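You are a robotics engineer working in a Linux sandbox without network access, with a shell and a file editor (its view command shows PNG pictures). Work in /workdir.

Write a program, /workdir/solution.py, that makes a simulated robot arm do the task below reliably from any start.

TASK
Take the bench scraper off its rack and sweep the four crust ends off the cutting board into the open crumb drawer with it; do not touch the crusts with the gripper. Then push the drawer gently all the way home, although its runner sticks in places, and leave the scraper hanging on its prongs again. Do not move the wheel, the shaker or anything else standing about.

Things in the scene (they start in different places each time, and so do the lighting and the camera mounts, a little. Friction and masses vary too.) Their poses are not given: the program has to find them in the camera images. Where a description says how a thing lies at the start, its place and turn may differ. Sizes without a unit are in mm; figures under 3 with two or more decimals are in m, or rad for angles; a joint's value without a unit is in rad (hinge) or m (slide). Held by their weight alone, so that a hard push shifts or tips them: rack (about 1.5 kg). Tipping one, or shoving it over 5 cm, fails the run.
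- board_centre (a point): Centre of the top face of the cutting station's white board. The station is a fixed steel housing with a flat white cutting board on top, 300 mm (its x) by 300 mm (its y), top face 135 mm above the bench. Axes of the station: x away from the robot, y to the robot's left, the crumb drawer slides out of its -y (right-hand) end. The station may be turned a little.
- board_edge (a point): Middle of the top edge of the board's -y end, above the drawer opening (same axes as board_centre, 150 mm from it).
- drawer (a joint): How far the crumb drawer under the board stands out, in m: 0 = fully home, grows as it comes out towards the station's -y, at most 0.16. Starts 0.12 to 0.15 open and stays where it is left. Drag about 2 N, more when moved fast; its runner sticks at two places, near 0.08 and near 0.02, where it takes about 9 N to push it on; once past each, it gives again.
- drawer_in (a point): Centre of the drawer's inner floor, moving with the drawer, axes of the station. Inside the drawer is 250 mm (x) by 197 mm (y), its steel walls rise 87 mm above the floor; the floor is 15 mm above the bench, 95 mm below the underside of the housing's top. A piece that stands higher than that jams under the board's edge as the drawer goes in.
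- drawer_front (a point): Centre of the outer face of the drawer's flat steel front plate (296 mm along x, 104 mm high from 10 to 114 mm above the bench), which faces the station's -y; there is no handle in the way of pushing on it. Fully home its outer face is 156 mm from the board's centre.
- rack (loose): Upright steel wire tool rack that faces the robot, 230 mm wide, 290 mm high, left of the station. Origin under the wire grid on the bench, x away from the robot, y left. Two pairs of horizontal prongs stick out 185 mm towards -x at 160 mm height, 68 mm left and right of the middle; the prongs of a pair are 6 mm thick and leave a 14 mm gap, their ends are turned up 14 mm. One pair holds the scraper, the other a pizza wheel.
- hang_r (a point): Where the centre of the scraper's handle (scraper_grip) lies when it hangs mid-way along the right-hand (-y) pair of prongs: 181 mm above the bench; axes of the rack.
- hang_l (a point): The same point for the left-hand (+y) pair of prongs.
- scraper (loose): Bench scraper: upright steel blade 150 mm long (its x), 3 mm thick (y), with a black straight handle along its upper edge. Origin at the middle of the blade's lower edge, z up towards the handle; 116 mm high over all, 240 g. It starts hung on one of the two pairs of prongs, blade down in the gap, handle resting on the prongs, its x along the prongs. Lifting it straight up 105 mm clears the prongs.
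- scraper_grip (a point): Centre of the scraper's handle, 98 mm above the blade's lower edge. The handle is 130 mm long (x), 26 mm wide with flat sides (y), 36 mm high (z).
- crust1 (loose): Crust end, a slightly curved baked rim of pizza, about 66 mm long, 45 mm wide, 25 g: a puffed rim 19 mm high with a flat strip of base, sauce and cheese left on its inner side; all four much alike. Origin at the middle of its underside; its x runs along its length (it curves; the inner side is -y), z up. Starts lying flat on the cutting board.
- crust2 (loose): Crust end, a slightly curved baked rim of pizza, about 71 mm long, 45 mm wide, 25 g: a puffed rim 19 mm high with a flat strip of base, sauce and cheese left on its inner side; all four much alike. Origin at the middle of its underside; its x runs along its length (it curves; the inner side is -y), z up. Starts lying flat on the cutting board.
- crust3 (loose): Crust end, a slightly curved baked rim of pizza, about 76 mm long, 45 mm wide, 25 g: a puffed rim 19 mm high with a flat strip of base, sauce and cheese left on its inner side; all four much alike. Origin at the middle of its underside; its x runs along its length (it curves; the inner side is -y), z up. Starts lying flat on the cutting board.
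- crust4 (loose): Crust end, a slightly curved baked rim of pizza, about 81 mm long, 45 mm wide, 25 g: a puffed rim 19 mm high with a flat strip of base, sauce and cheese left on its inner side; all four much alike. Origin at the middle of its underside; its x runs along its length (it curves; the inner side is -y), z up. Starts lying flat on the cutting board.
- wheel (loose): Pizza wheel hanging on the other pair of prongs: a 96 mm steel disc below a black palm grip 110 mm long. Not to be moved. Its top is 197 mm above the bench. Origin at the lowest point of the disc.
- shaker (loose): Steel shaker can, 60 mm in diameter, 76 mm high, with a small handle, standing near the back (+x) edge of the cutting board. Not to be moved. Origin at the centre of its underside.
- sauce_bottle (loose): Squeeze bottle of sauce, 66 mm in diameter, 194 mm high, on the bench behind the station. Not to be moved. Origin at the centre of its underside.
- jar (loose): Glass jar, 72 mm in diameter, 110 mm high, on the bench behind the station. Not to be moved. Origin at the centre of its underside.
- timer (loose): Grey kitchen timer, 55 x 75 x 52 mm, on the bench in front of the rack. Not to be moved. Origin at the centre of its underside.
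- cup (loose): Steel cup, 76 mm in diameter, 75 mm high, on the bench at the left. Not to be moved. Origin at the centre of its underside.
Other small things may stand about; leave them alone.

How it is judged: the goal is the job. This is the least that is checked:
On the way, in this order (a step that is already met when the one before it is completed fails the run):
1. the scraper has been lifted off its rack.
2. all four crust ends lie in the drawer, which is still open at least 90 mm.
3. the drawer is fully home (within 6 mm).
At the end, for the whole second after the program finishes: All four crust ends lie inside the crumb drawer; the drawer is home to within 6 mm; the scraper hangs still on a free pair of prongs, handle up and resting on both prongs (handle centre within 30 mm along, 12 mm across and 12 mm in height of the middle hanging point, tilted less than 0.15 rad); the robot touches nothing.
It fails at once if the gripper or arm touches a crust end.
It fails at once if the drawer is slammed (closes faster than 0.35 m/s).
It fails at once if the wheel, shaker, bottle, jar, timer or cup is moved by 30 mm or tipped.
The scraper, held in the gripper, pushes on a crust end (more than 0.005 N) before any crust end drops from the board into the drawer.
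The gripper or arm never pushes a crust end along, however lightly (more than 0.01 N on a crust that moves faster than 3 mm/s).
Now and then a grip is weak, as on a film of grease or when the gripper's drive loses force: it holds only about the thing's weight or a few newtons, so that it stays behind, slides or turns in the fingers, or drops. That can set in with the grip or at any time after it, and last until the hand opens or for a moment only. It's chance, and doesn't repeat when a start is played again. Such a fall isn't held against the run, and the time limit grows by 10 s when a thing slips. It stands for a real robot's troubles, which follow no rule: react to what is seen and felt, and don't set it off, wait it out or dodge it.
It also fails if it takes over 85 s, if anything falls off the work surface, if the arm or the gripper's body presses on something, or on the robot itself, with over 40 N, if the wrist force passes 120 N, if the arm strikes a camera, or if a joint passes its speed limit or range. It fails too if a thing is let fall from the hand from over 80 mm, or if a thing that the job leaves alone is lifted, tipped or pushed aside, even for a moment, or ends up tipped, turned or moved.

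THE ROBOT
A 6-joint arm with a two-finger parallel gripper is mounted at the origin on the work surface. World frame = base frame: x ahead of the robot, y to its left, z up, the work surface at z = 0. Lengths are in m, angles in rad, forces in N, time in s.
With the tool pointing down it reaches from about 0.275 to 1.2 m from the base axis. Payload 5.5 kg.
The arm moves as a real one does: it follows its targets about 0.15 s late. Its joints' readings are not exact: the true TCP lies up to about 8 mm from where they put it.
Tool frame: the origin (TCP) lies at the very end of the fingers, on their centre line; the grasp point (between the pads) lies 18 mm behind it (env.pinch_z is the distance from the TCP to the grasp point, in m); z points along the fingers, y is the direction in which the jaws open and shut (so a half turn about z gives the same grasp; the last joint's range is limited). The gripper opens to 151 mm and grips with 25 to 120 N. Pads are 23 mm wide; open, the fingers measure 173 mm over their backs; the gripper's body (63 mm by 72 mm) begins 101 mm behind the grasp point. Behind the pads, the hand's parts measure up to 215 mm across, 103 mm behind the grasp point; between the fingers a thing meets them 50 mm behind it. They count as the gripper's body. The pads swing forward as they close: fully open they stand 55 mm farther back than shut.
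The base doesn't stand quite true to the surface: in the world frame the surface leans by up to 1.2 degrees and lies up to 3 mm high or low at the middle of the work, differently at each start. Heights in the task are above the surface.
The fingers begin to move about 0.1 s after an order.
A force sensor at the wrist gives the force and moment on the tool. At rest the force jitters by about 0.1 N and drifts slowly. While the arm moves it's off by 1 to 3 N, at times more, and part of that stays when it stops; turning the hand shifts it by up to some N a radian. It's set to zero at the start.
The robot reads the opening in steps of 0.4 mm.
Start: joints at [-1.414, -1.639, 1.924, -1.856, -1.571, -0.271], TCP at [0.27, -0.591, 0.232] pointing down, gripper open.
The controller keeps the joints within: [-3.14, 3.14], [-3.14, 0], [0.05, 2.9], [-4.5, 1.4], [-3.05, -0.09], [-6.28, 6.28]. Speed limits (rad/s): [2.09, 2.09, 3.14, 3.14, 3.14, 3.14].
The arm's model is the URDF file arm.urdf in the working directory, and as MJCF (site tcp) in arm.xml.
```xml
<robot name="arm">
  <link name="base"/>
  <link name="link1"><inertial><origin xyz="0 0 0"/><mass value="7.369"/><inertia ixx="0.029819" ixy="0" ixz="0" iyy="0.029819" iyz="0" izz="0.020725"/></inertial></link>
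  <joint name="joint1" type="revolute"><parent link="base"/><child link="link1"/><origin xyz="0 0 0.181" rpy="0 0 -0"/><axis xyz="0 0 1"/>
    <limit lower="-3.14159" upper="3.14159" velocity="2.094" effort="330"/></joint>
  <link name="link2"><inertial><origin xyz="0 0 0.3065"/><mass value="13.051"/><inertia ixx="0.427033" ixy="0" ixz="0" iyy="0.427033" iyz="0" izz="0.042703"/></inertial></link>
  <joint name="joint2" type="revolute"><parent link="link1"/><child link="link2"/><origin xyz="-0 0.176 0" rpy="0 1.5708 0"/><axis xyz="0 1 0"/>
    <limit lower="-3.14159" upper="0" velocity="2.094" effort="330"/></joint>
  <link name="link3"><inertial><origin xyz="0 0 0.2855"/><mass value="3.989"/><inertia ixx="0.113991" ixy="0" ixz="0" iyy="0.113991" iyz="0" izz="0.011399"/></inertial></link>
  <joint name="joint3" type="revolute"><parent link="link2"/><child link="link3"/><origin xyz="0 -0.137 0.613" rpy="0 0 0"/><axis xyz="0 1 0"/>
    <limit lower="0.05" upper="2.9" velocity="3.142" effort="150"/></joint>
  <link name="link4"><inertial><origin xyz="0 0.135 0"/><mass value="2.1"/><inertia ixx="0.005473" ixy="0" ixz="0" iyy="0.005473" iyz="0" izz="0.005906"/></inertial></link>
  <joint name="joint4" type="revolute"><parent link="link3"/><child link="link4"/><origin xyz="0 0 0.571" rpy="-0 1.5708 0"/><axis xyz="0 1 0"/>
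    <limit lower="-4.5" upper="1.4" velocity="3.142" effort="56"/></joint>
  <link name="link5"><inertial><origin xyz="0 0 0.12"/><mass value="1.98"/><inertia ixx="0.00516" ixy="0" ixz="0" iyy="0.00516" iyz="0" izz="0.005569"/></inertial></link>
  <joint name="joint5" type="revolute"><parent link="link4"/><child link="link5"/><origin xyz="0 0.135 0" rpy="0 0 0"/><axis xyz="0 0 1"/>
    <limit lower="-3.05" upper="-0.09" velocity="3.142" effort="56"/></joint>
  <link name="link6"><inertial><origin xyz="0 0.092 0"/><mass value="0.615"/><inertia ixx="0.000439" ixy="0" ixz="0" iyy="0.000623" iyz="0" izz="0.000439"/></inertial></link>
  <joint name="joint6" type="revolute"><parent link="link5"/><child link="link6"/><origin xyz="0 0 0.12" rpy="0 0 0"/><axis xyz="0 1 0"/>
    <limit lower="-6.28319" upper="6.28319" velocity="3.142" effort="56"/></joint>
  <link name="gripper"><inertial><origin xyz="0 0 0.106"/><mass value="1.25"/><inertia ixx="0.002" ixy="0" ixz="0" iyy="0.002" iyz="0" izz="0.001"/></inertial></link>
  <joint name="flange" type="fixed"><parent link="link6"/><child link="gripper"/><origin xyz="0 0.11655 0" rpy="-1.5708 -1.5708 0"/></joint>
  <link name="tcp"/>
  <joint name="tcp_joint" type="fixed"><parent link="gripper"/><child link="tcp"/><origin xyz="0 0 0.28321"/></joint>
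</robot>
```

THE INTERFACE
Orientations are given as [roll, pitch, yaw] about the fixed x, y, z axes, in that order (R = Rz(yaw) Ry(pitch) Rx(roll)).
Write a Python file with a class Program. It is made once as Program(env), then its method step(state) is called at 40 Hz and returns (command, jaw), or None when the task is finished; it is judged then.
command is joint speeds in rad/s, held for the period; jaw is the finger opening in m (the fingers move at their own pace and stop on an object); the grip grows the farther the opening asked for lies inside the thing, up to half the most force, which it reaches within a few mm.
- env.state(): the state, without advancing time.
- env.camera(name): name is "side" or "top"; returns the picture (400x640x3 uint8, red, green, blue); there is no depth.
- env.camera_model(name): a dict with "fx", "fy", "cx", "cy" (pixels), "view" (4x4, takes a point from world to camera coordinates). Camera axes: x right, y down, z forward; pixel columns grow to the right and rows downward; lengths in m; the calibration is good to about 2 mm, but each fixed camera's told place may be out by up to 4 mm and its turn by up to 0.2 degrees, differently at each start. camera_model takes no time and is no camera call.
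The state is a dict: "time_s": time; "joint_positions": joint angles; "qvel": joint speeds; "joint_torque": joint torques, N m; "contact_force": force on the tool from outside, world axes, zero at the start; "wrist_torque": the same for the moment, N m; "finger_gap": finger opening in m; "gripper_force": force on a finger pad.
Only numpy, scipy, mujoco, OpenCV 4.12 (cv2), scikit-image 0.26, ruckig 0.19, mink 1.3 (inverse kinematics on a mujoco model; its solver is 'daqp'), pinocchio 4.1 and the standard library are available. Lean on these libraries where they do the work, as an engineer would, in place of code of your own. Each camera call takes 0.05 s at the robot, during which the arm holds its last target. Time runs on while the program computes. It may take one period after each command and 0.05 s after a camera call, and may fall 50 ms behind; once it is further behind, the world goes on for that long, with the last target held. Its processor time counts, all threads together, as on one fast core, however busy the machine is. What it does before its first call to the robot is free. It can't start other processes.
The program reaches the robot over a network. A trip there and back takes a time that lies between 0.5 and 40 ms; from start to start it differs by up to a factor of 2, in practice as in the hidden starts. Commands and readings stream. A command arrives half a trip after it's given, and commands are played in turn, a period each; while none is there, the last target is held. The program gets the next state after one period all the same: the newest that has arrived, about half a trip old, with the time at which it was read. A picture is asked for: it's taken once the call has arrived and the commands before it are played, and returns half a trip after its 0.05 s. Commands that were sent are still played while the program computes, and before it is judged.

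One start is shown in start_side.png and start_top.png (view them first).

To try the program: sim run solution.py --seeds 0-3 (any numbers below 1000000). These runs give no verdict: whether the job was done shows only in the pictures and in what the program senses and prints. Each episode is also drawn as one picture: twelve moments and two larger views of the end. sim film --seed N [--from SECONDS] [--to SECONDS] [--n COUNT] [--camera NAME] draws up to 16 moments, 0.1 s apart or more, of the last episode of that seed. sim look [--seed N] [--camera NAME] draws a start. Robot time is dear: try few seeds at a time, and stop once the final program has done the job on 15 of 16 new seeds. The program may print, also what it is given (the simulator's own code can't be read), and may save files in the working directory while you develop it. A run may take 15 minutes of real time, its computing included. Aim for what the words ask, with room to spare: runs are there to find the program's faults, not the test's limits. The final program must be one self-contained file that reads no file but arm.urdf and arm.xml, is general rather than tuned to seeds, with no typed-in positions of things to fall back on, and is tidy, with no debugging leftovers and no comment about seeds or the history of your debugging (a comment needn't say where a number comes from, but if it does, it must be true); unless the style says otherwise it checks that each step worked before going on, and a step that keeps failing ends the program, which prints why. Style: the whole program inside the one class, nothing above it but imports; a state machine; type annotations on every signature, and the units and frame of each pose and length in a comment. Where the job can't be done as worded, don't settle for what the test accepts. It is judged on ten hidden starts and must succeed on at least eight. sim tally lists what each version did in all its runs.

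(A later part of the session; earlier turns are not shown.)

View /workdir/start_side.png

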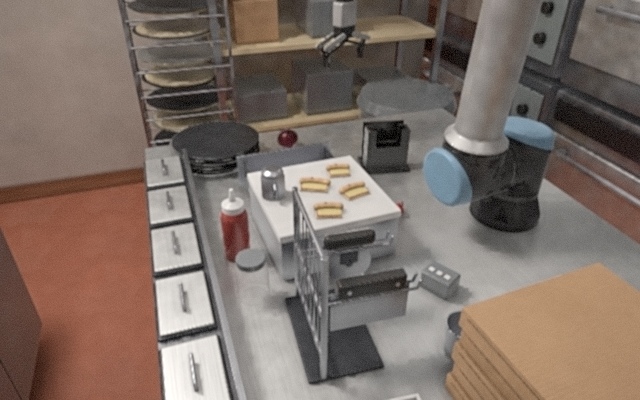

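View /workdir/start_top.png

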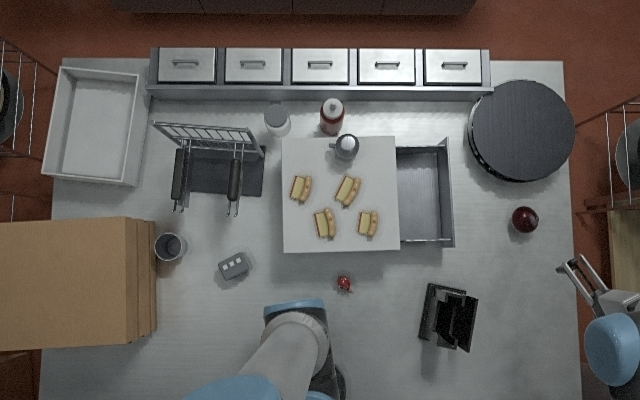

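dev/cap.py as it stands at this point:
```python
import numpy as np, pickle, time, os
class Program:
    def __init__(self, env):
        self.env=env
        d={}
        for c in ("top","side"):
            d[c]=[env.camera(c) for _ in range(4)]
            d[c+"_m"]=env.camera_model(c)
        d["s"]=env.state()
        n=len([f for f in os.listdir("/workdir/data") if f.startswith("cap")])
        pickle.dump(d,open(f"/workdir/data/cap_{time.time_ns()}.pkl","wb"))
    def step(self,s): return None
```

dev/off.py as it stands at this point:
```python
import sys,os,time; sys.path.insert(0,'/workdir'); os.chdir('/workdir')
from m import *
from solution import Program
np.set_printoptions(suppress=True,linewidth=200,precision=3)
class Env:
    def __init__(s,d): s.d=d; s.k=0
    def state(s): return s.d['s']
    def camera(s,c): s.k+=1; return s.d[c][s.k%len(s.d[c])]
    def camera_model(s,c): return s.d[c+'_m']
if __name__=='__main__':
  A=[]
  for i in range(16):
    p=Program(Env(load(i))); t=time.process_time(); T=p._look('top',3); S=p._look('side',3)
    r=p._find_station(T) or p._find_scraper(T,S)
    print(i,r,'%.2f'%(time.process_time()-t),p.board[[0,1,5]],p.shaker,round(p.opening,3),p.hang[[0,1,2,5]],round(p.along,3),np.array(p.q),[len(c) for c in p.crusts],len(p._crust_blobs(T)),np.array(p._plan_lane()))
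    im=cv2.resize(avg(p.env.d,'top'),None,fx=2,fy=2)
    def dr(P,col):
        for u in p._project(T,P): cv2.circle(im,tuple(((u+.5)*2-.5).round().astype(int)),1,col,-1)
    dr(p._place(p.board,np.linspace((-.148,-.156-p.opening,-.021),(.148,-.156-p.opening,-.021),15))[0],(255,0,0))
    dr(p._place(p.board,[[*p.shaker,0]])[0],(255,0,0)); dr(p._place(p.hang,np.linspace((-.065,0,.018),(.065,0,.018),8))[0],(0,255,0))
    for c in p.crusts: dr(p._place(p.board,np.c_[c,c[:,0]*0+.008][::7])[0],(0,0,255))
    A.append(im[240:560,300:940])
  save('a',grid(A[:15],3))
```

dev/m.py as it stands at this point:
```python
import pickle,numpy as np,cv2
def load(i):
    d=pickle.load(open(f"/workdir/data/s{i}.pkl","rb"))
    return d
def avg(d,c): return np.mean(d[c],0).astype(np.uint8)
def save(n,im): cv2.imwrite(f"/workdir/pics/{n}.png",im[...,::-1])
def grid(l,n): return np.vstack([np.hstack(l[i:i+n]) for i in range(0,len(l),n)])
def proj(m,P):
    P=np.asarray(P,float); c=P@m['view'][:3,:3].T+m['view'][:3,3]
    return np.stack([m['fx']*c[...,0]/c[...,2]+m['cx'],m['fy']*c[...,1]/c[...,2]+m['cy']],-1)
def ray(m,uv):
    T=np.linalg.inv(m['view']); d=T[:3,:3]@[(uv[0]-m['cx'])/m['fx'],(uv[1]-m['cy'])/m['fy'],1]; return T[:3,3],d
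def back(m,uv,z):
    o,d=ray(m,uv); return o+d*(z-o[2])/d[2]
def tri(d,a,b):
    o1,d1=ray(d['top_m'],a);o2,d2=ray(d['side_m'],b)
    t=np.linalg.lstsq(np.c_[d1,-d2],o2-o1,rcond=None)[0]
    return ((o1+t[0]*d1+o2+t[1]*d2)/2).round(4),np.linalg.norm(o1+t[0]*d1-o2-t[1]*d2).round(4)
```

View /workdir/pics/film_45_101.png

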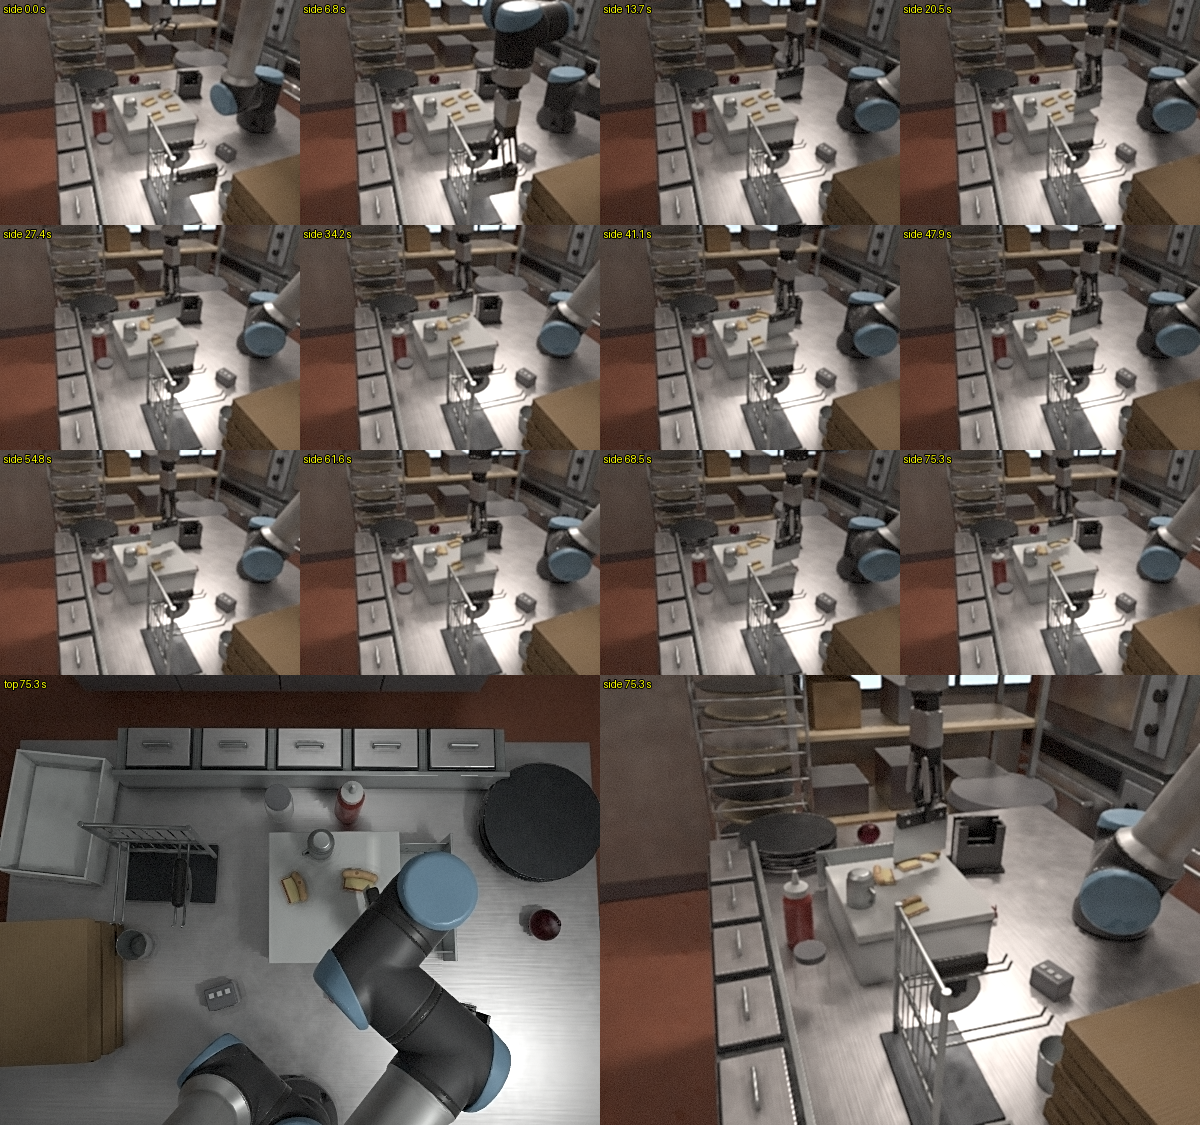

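```bash
cd /workdir; sim run dev/cap.py --seeds 101 | tail -1; mv data/cap_* data/s16.pkl; sim run dev/cap.py --seeds 200-246 | tail -1; i=17; for f in data/cap_*; do mv $f data/s$i.pkl; i=$((i+1)); done; cd dev; cat > all.py <<'E'
from off import *
class P(Program):
    def _refine(s,*a): r=super()._refine(*a); s.q.append(r[1]); return r
A=[]
for i in range(64):
    p=P(Env(load(i))); p.q=[]; t=time.process_time(); T=p._look('top',3); S=p._look('side',3); r=p._find_station(T) or p._find_rack(T,S)
    print(i,r,'%.2f'%(time.process_time()-t),p.board[[0,1,5]],np.array([c.mean(0) for c in p.crusts]).mean(0) if p.crusts else '',len(p.crusts),p.shaker,round(p.opening,3),p.grip[[0,1,2,5]],round(p.along,3),np.array(p.q),round(p.hang_score,2))
    im=avg(p.env.d,'top'); im=np.clip(im*(130/im[120:260,150:450].mean()),0,255).astype(np.uint8); im=cv2.resize(im,None,fx=1.5,fy=1.5)
    def dr(P,col):
        for u in p._project(T,P): cv2.circle(im,tuple(((u+.5)*1.5-.5).round().astype(int)),1,col,-1)
    dr(p._place(p.board,np.linspace((-.148,-.156-p.opening,-.021),(.148,-.156-p.opening,-.021),8))[0],(255,0,0))
    dr(p._place(p.board,p._outline(T,p.board,p._box((-.15,-.15,0),(.15,.15,0)),.03))[0],(255,0,0))
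    dr(p._place(p.board,[[*p.shaker,0]])[0],(255,0,0)); dr(p._place(p.grip,np.linspace((-.065,0,.031),(.065,0,.031),8))[0],(0,255,0))
    cv2.putText(im,str(i),(225,400),0,.6,(255,255,0)); A.append(im[175:415,220:720])
save('a',grid(A[16:40],4)); save('b',grid(A[40:],4))
E
python all.py
```

View /workdir/pics/a.png

```text
1 run
47 run
0  0.36 [ 0.54  -0.117 -0.1  ] [-0.04   0.015] 4 [0.113 0.01 ] 0.124 [0.573 0.36  0.172 0.049] 0.003 [0.558 0.719 0.62 ] 0.72
1  0.37 [ 0.521 -0.106  0.096] [-0.034  0.01 ] 4 [0.115 0.088] 0.12 [ 0.555  0.155  0.169 -0.032] 0.003 [0.729 0.767 0.618] 0.65
2  0.36 [ 0.508 -0.144 -0.084] [-0.037  0.009] 4 [0.113 0.022] 0.129 [ 0.565  0.337  0.169 -0.113] -0.001 [0.759 0.804 0.657] 0.81
3  0.43 [ 0.517 -0.116  0.012] [-0.033  0.01 ] 4 [0.109 0.052] 0.14 [ 0.568  0.35   0.17  -0.087] -0.003 [0.806 0.718 0.663] 0.77
4  0.36 [ 0.521 -0.08  -0.04 ] [-0.04   0.014] 4 [0.111 0.072] 0.14 [ 0.55   0.339  0.171 -0.12 ] 0.0 [0.73  0.753 0.72 ] 0.83
5  0.35 [ 0.548 -0.112 -0.088] [-0.033  0.01 ] 4 [0.117 0.034] 0.125 [ 0.57   0.191  0.168 -0.091] 0.005 [0.687 0.731 0.626] 0.6
6  0.38 [ 0.545 -0.093 -0.052] [-0.039  0.012] 4 [0.109 0.018] 0.117 [0.581 0.196 0.171 0.08 ] 0.001 [0.615 0.792 0.733] 0.56
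7  0.37 [ 0.541 -0.1   -0.02 ] [-0.041  0.01 ] 4 [0.113 0.096] 0.123 [ 0.589  0.361  0.167 -0.048] -0.003 [0.655 0.608 0.417] 0.77
8  0.37 [ 0.545 -0.104  0.052] [-0.042  0.011] 4 [0.109 0.018] 0.123 [ 0.595  0.288  0.169 -0.027] 0.0 [0.746 0.738 0.701] 0.66
9  0.39 [ 0.549 -0.085  0.052] [-0.036  0.014] 4 [ 0.109 -0.02 ] 0.14 [0.57  0.389 0.166 0.091] 0.001 [0.56  0.769 0.489] 0.65
10  0.32 [ 0.561 -0.115 -0.076] [-0.034  0.005] 4 [ 0.111 -0.01 ] 0.138 [0.59  0.185 0.168 0.067] 0.004 [0.755 0.747 0.563] 0.45
11  0.47 [ 0.495 -0.138 -0.096] [-0.041  0.012] 4 [ 0.111 -0.01 ] 0.14 [ 0.535  0.197  0.167 -0.089] 0.001 [0.688 0.723 0.602] 0.71
12  0.45 [ 0.504 -0.111 -0.056] [-0.032  0.016] 4 [0.109 0.068] 0.147 [ 0.542  0.142  0.168 -0.076] -0.002 [0.506 0.728 0.616] 0.82
13  0.39 [ 0.541 -0.116 -0.052] [-0.038  0.01 ] 4 [ 0.113 -0.022] 0.135 [ 0.547  0.197  0.171 -0.121] 0.007 [0.613 0.66  0.683] 0.74
14  0.37 [ 0.517 -0.093 -0.1  ] [-0.033  0.008] 4 [ 0.111 -0.008] 0.139 [ 0.548  0.167  0.169 -0.039] 0.0 [0.535 0.697 0.664] 0.7
15  0.39 [ 0.552 -0.087  0.068] [-0.04   0.015] 4 [0.111 0.07 ] 0.142 [0.588 0.223 0.169 0.048] -0.004 [0.784 0.814 0.442] 0.61
16  0.39 [ 0.422 -0.01   0.252] [ 0.045 -0.072] 4 [ 0.115 -0.008] 0.16 [ 0.545  0.395  0.168 -0.036] -0.006 [0.371 0.83  0.492] 0.83
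17  0.39 [ 0.511 -0.124  0.04 ] [-0.036  0.016] 4 [0.117 0.042] 0.133 [0.545 0.308 0.166 0.073] 0.002 [0.716 0.848 0.696] 0.8
18  0.38 [ 0.545 -0.118  0.008] [-0.045  0.01 ] 4 [0.123 0.014] 0.141 [0.576 0.182 0.168 0.007] 0.005 [0.57  0.837 0.645] 0.55
19  0.38 [ 0.52  -0.11  -0.052] [-0.043  0.014] 4 [0.113 0.022] 0.143 [ 0.542  0.228  0.171 -0.02 ] 0.001 [0.744 0.569 0.664] 0.65
20  0.41 [ 0.543 -0.103 -0.064] [-0.045  0.014] 4 [0.113 0.064] 0.138 [ 0.582  0.33   0.165 -0.032] -0.006 [0.69  0.82  0.666] 0.78
21  0.41 [ 0.527 -0.054 -0.068] [-0.04   0.011] 4 [0.113 0.06 ] 0.131 [ 0.544  0.258  0.168 -0.1  ] 0.001 [0.724 0.796 0.418] 0.79
22  0.43 [ 0.505 -0.062 -0.036] [-0.035  0.013] 4 [ 0.111 -0.002] 0.132 [0.547 0.217 0.17  0.076] 0.0 [0.57  0.785 0.663] 0.61
23  0.34 [ 0.527 -0.124  0.016] [-0.042  0.012] 4 [0.115 0.06 ] 0.124 [ 0.574  0.185  0.167 -0.06 ] 0.005 [0.736 0.802 0.619] 0.72
24  0.35 [ 0.543 -0.089 -0.044] [-0.036  0.011] 4 [0.117 0.05 ] 0.124 [ 0.563  0.179  0.17  -0.063] 0.003 [0.667 0.751 0.697] 0.75
25  0.39 [ 0.512 -0.129  0.004] [-0.034  0.014] 4 [0.113 0.054] 0.115 [0.54  0.297 0.167 0.111] -0.002 [0.701 0.65  0.659] 0.82
26  0.41 [ 0.5   -0.133  0.02 ] [-0.039  0.012] 4 [0.109 0.034] 0.13 [ 0.519  0.293  0.164 -0.009] 0.002 [0.737 0.829 0.596] 0.73
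27  0.43 [ 0.535 -0.089 -0.096] [-0.036  0.013] 4 [0.113 0.062] 0.141 [0.568 0.355 0.169 0.04 ] -0.002 [0.684 0.831 0.699] 0.68
28  0.36 [ 0.525 -0.09   0.024] [-0.035  0.013] 4 [0.115 0.096] 0.12 [0.563 0.247 0.167 0.017] -0.002 [0.676 0.782 0.418] 0.5
29  0.32 [ 0.52  -0.098  0.052] [-0.039  0.011] 4 [0.109 0.022] 0.131 [0.55  0.335 0.169 0.017] -0.002 [0.796 0.52  0.652] 0.71
30  0.40 [ 0.511 -0.139  0.092] [-0.038  0.014] 4 [ 0.113 -0.028] 0.123 [ 0.553  0.196  0.166 -0.105] -0.002 [0.751 0.64  0.627] 0.57
31  0.38 [ 0.546 -0.104 -0.012] [-0.04   0.013] 4 [0.113 0.07 ] 0.14 [ 0.57   0.214  0.173 -0.105] -0.001 [0.713 0.713 0.664] 0.72
32  0.41 [ 0.518 -0.128  0.072] [-0.046  0.016] 4 [ 0.115 -0.002] 0.118 [0.541 0.317 0.164 0.02 ] 0.002 [0.544 0.81  0.667] 0.66
33  0.43 [ 0.559 -0.106  0.032] [-0.035  0.012] 4 [0.113 0.076] 0.145 [0.578 0.35  0.178 0.06 ] 0.006 [0.503 0.712 0.54 ] 0.78
34  0.39 [ 0.54  -0.035  0.02 ] [-0.04   0.006] 4 [0.117 0.018] 0.147 [ 0.568  0.272  0.169 -0.013] -0.003 [0.706 0.715 0.428] 0.6
35  0.40 [ 0.529 -0.065  0.024] [-0.038  0.007] 4 [0.111 0.052] 0.129 [ 0.535  0.227  0.168 -0.105] 0.003 [0.818 0.641 0.579] 0.69
36  0.39 [ 0.531 -0.094  0.096] [-0.048  0.007] 4 [0.111 0.02 ] 0.118 [ 0.551  0.247  0.166 -0.075] 0.003 [0.648 0.751 0.454] 0.73
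37  0.41 [ 0.554 -0.133  0.088] [-0.039  0.009] 4 [ 0.111 -0.006] 0.119 [0.57  0.352 0.18  0.12 ] 0.006 [0.535 0.706 0.552] 0.8
38  0.42 [ 0.526 -0.135  0.088] [-0.038  0.016] 4 [0.117 0.04 ] 0.145 [0.574 0.122 0.166 0.019] -0.001 [0.435 0.69  0.648] 0.69
39 the board is not found 0.24 [ 0.41  -0.028  0.124] [ 0.061 -0.057] 4 [0. 0.] 0.0 [0. 0. 0. 0.] 0.0 [0.334] 0.0
40  0.41 [ 0.506 -0.096 -0.04 ] [-0.039  0.006] 4 [0.109 0.082] 0.136 [0.536 0.33  0.171 0.025] 0.001 [0.596 0.882 0.701] 0.73
41  0.41 [ 0.498 -0.101 -0.08 ] [-0.029  0.009] 4 [ 0.109 -0.028] 0.127 [0.531 0.355 0.172 0.097] 0.002 [0.559 0.681 0.697] 0.66
42  0.35 [ 0.541 -0.079 -0.064] [-0.043  0.018] 4 [0.115 0.038] 0.124 [0.573 0.385 0.166 0.044] -0.001 [0.71  0.795 0.48 ] 0.66
43  0.38 [ 0.551 -0.113  0.064] [-0.035  0.011] 4 [0.115 0.024] 0.119 [ 0.59   0.295  0.168 -0.113] 0.004 [0.541 0.676 0.594] 0.77
44  0.39 [ 0.522 -0.038 -0.028] [-0.038  0.012] 4 [ 0.123 -0.026] 0.142 [0.575 0.241 0.171 0.113] -0.002 [0.656 0.743 0.507] 0.61
45  0.40 [ 0.53  -0.048 -0.048] [-0.043  0.011] 4 [0.111 0.004] 0.136 [0.559 0.368 0.169 0.109] 0.0 [0.59  0.702 0.399] 0.61
46 the scraper cannot be told from the wheel 0.38 [ 0.527 -0.026 -0.036] [-0.041  0.004] 4 [0.113 0.03 ] 0.133 [0. 0. 0. 0.] 0.0 [0.663 0.598 0.384] 0.0
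47  0.39 [ 0.536 -0.121  0.092] [-0.041  0.009] 4 [ 0.113 -0.03 ] 0.137 [0.594 0.196 0.169 0.101] -0.006 [0.768 0.76  0.655] 0.58
48  0.37 [ 0.541 -0.114 -0.024] [-0.034  0.012] 4 [0.113 0.016] 0.122 [ 0.571  0.166  0.17  -0.1  ] 0.004 [0.661 0.763 0.688] 0.76
49  0.38 [ 0.519 -0.094 -0.048] [-0.034  0.008] 4 [0.113 0.018] 0.123 [ 0.552  0.315  0.165 -0.025] -0.001 [0.718 0.801 0.771] 0.83
50  0.39 [ 0.518 -0.118 -0.052] [-0.039  0.012] 4 [ 0.113 -0.018] 0.12 [ 0.552  0.348  0.173 -0.077] -0.004 [0.639 0.715 0.625] 0.76
51  0.40 [ 0.511 -0.134 -0.008] [-0.04   0.014] 4 [0.123 0.006] 0.141 [ 0.553  0.178  0.172 -0.029] -0.004 [0.718 0.844 0.692] 0.75
52  0.39 [ 0.518 -0.068 -0.084] [-0.036  0.007] 4 [0.115 0.07 ] 0.135 [ 0.567  0.413  0.181 -0.032] 0.006 [0.751 0.454 0.445] 0.67
53 the scraper cannot be told from the wheel 0.35 [ 0.519 -0.083  0.048] [-0.032  0.008] 4 [ 0.109 -0.004] 0.142 [0. 0. 0. 0.] 0.0 [0.661 0.521 0.387] 0.0
54  0.38 [ 0.511 -0.126  0.052] [-0.038  0.013] 4 [0.115 0.086] 0.136 [ 0.561  0.325  0.17  -0.065] -0.002 [0.763 0.708 0.602] 0.77
55 the scraper cannot be told from the wheel 0.38 [ 0.504 -0.048  0.016] [-0.036  0.015] 4 [ 0.109 -0.002] 0.121 [0. 0. 0. 0.] 0.0 [0.686 0.551 0.312] 0.0
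56  0.39 [ 0.533 -0.125 -0.016] [-0.04   0.017] 4 [0.111 0.02 ] 0.121 [ 0.588  0.188  0.163 -0.105] 0.001 [0.796 0.623 0.713] 0.72
57  0.40 [ 0.516 -0.136 -0.016] [-0.037  0.012] 4 [0.109 0.094] 0.123 [0.549 0.31  0.165 0.045] 0.001 [0.738 0.891 0.695] 0.74
58  0.39 [ 0.514 -0.089 -0.012] [-0.04   0.014] 4 [0.111 0.02 ] 0.129 [0.551 0.225 0.17  0.001] 0.001 [0.762 0.666 0.721] 0.63
59  0.35 [ 0.536 -0.059 -0.08 ] [-0.04   0.008] 4 [ 0.113 -0.008] 0.14 [0.595 0.201 0.171 0.033] -0.002 [0.683 0.786 0.631] 0.66
60  0.38 [ 0.514 -0.033  0.08 ] [-0.041  0.012] 4 [0.115 0.086] 0.142 [0.549 0.351 0.169 0.056] 0.001 [0.823 0.709 0.764] 0.75
61  0.42 [ 0.499 -0.14   0.028] [-0.035  0.01 ] 4 [0.113 0.066] 0.139 [ 0.533  0.147  0.165 -0.08 ] 0.001 [0.655 0.828 0.621] 0.73
62  0.42 [ 0.525 -0.068 -0.08 ] [-0.038  0.01 ] 4 [ 0.115 -0.022] 0.143 [ 0.566  0.373  0.167 -0.065] 0.001 [0.73  0.632 0.372] 0.76
63  0.40 [ 0.534 -0.132  0.048] [-0.038  0.006] 4 [ 0.111 -0.002] 0.127 [0.589 0.154 0.169 0.108] -0.001 [0.78  0.735 0.688] 0.65
```

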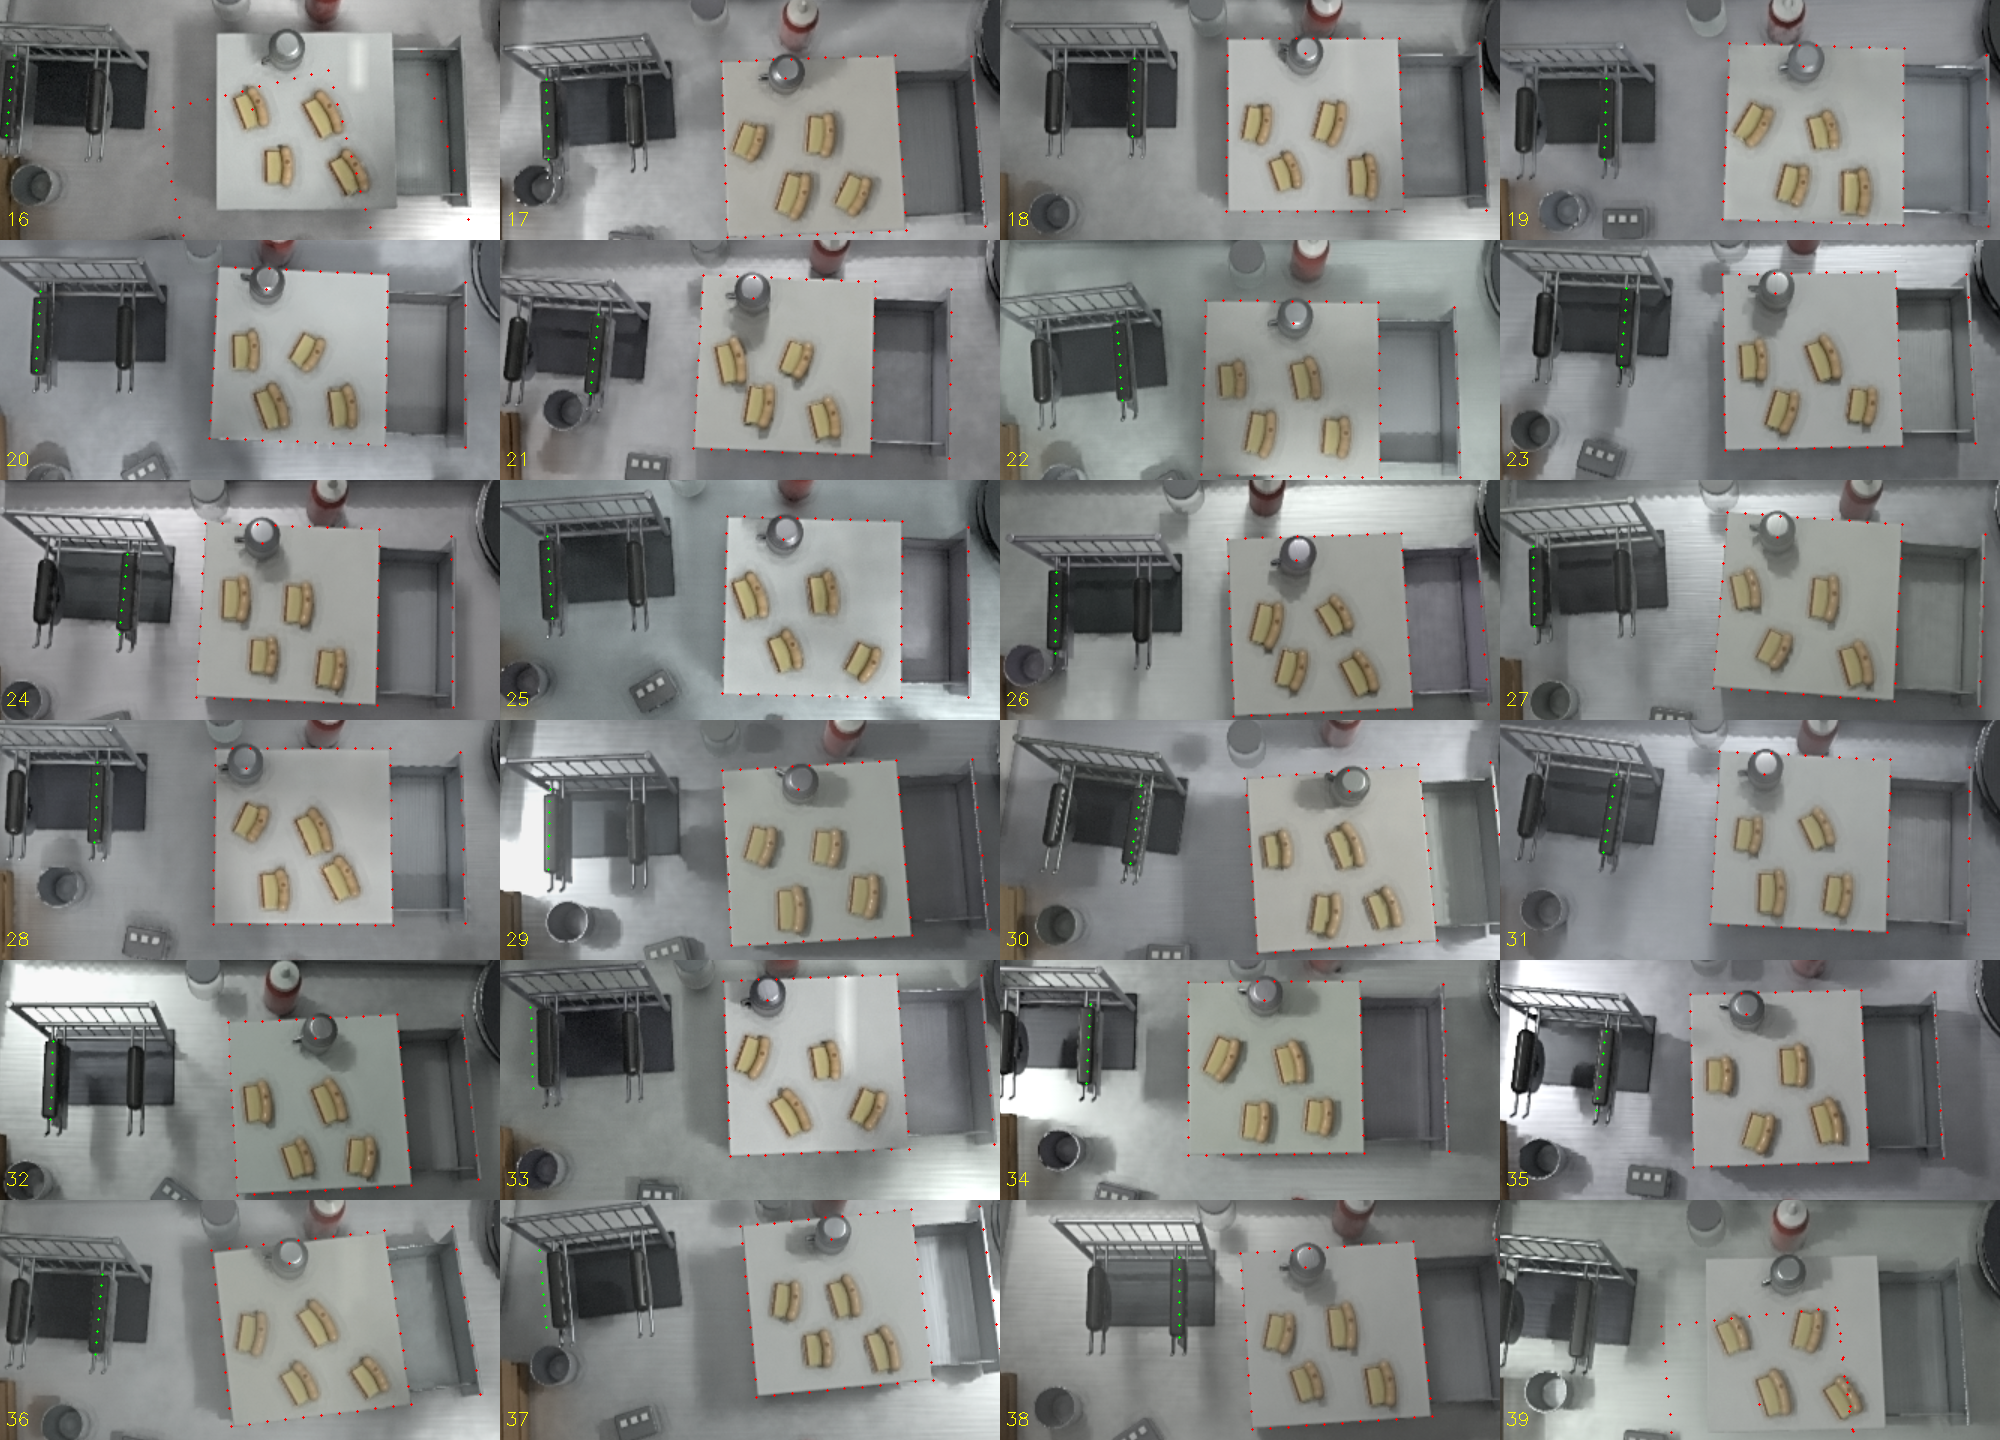

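```bash
cd /workdir/dev; python -c "
from m import *
l=[]
for i in (46,53,55,52,62,45):
  d=load(i); l.append(np.vstack([cv2.resize(avg(d,'side')[170:400,230:480],None,fx=2.5,fy=2.5),cv2.resize(avg(d,'top')[100:240,90:340],None,fx=2.5,fy=2.5)]))
save('a',grid(l,3))"
```

View /workdir/pics/a.png

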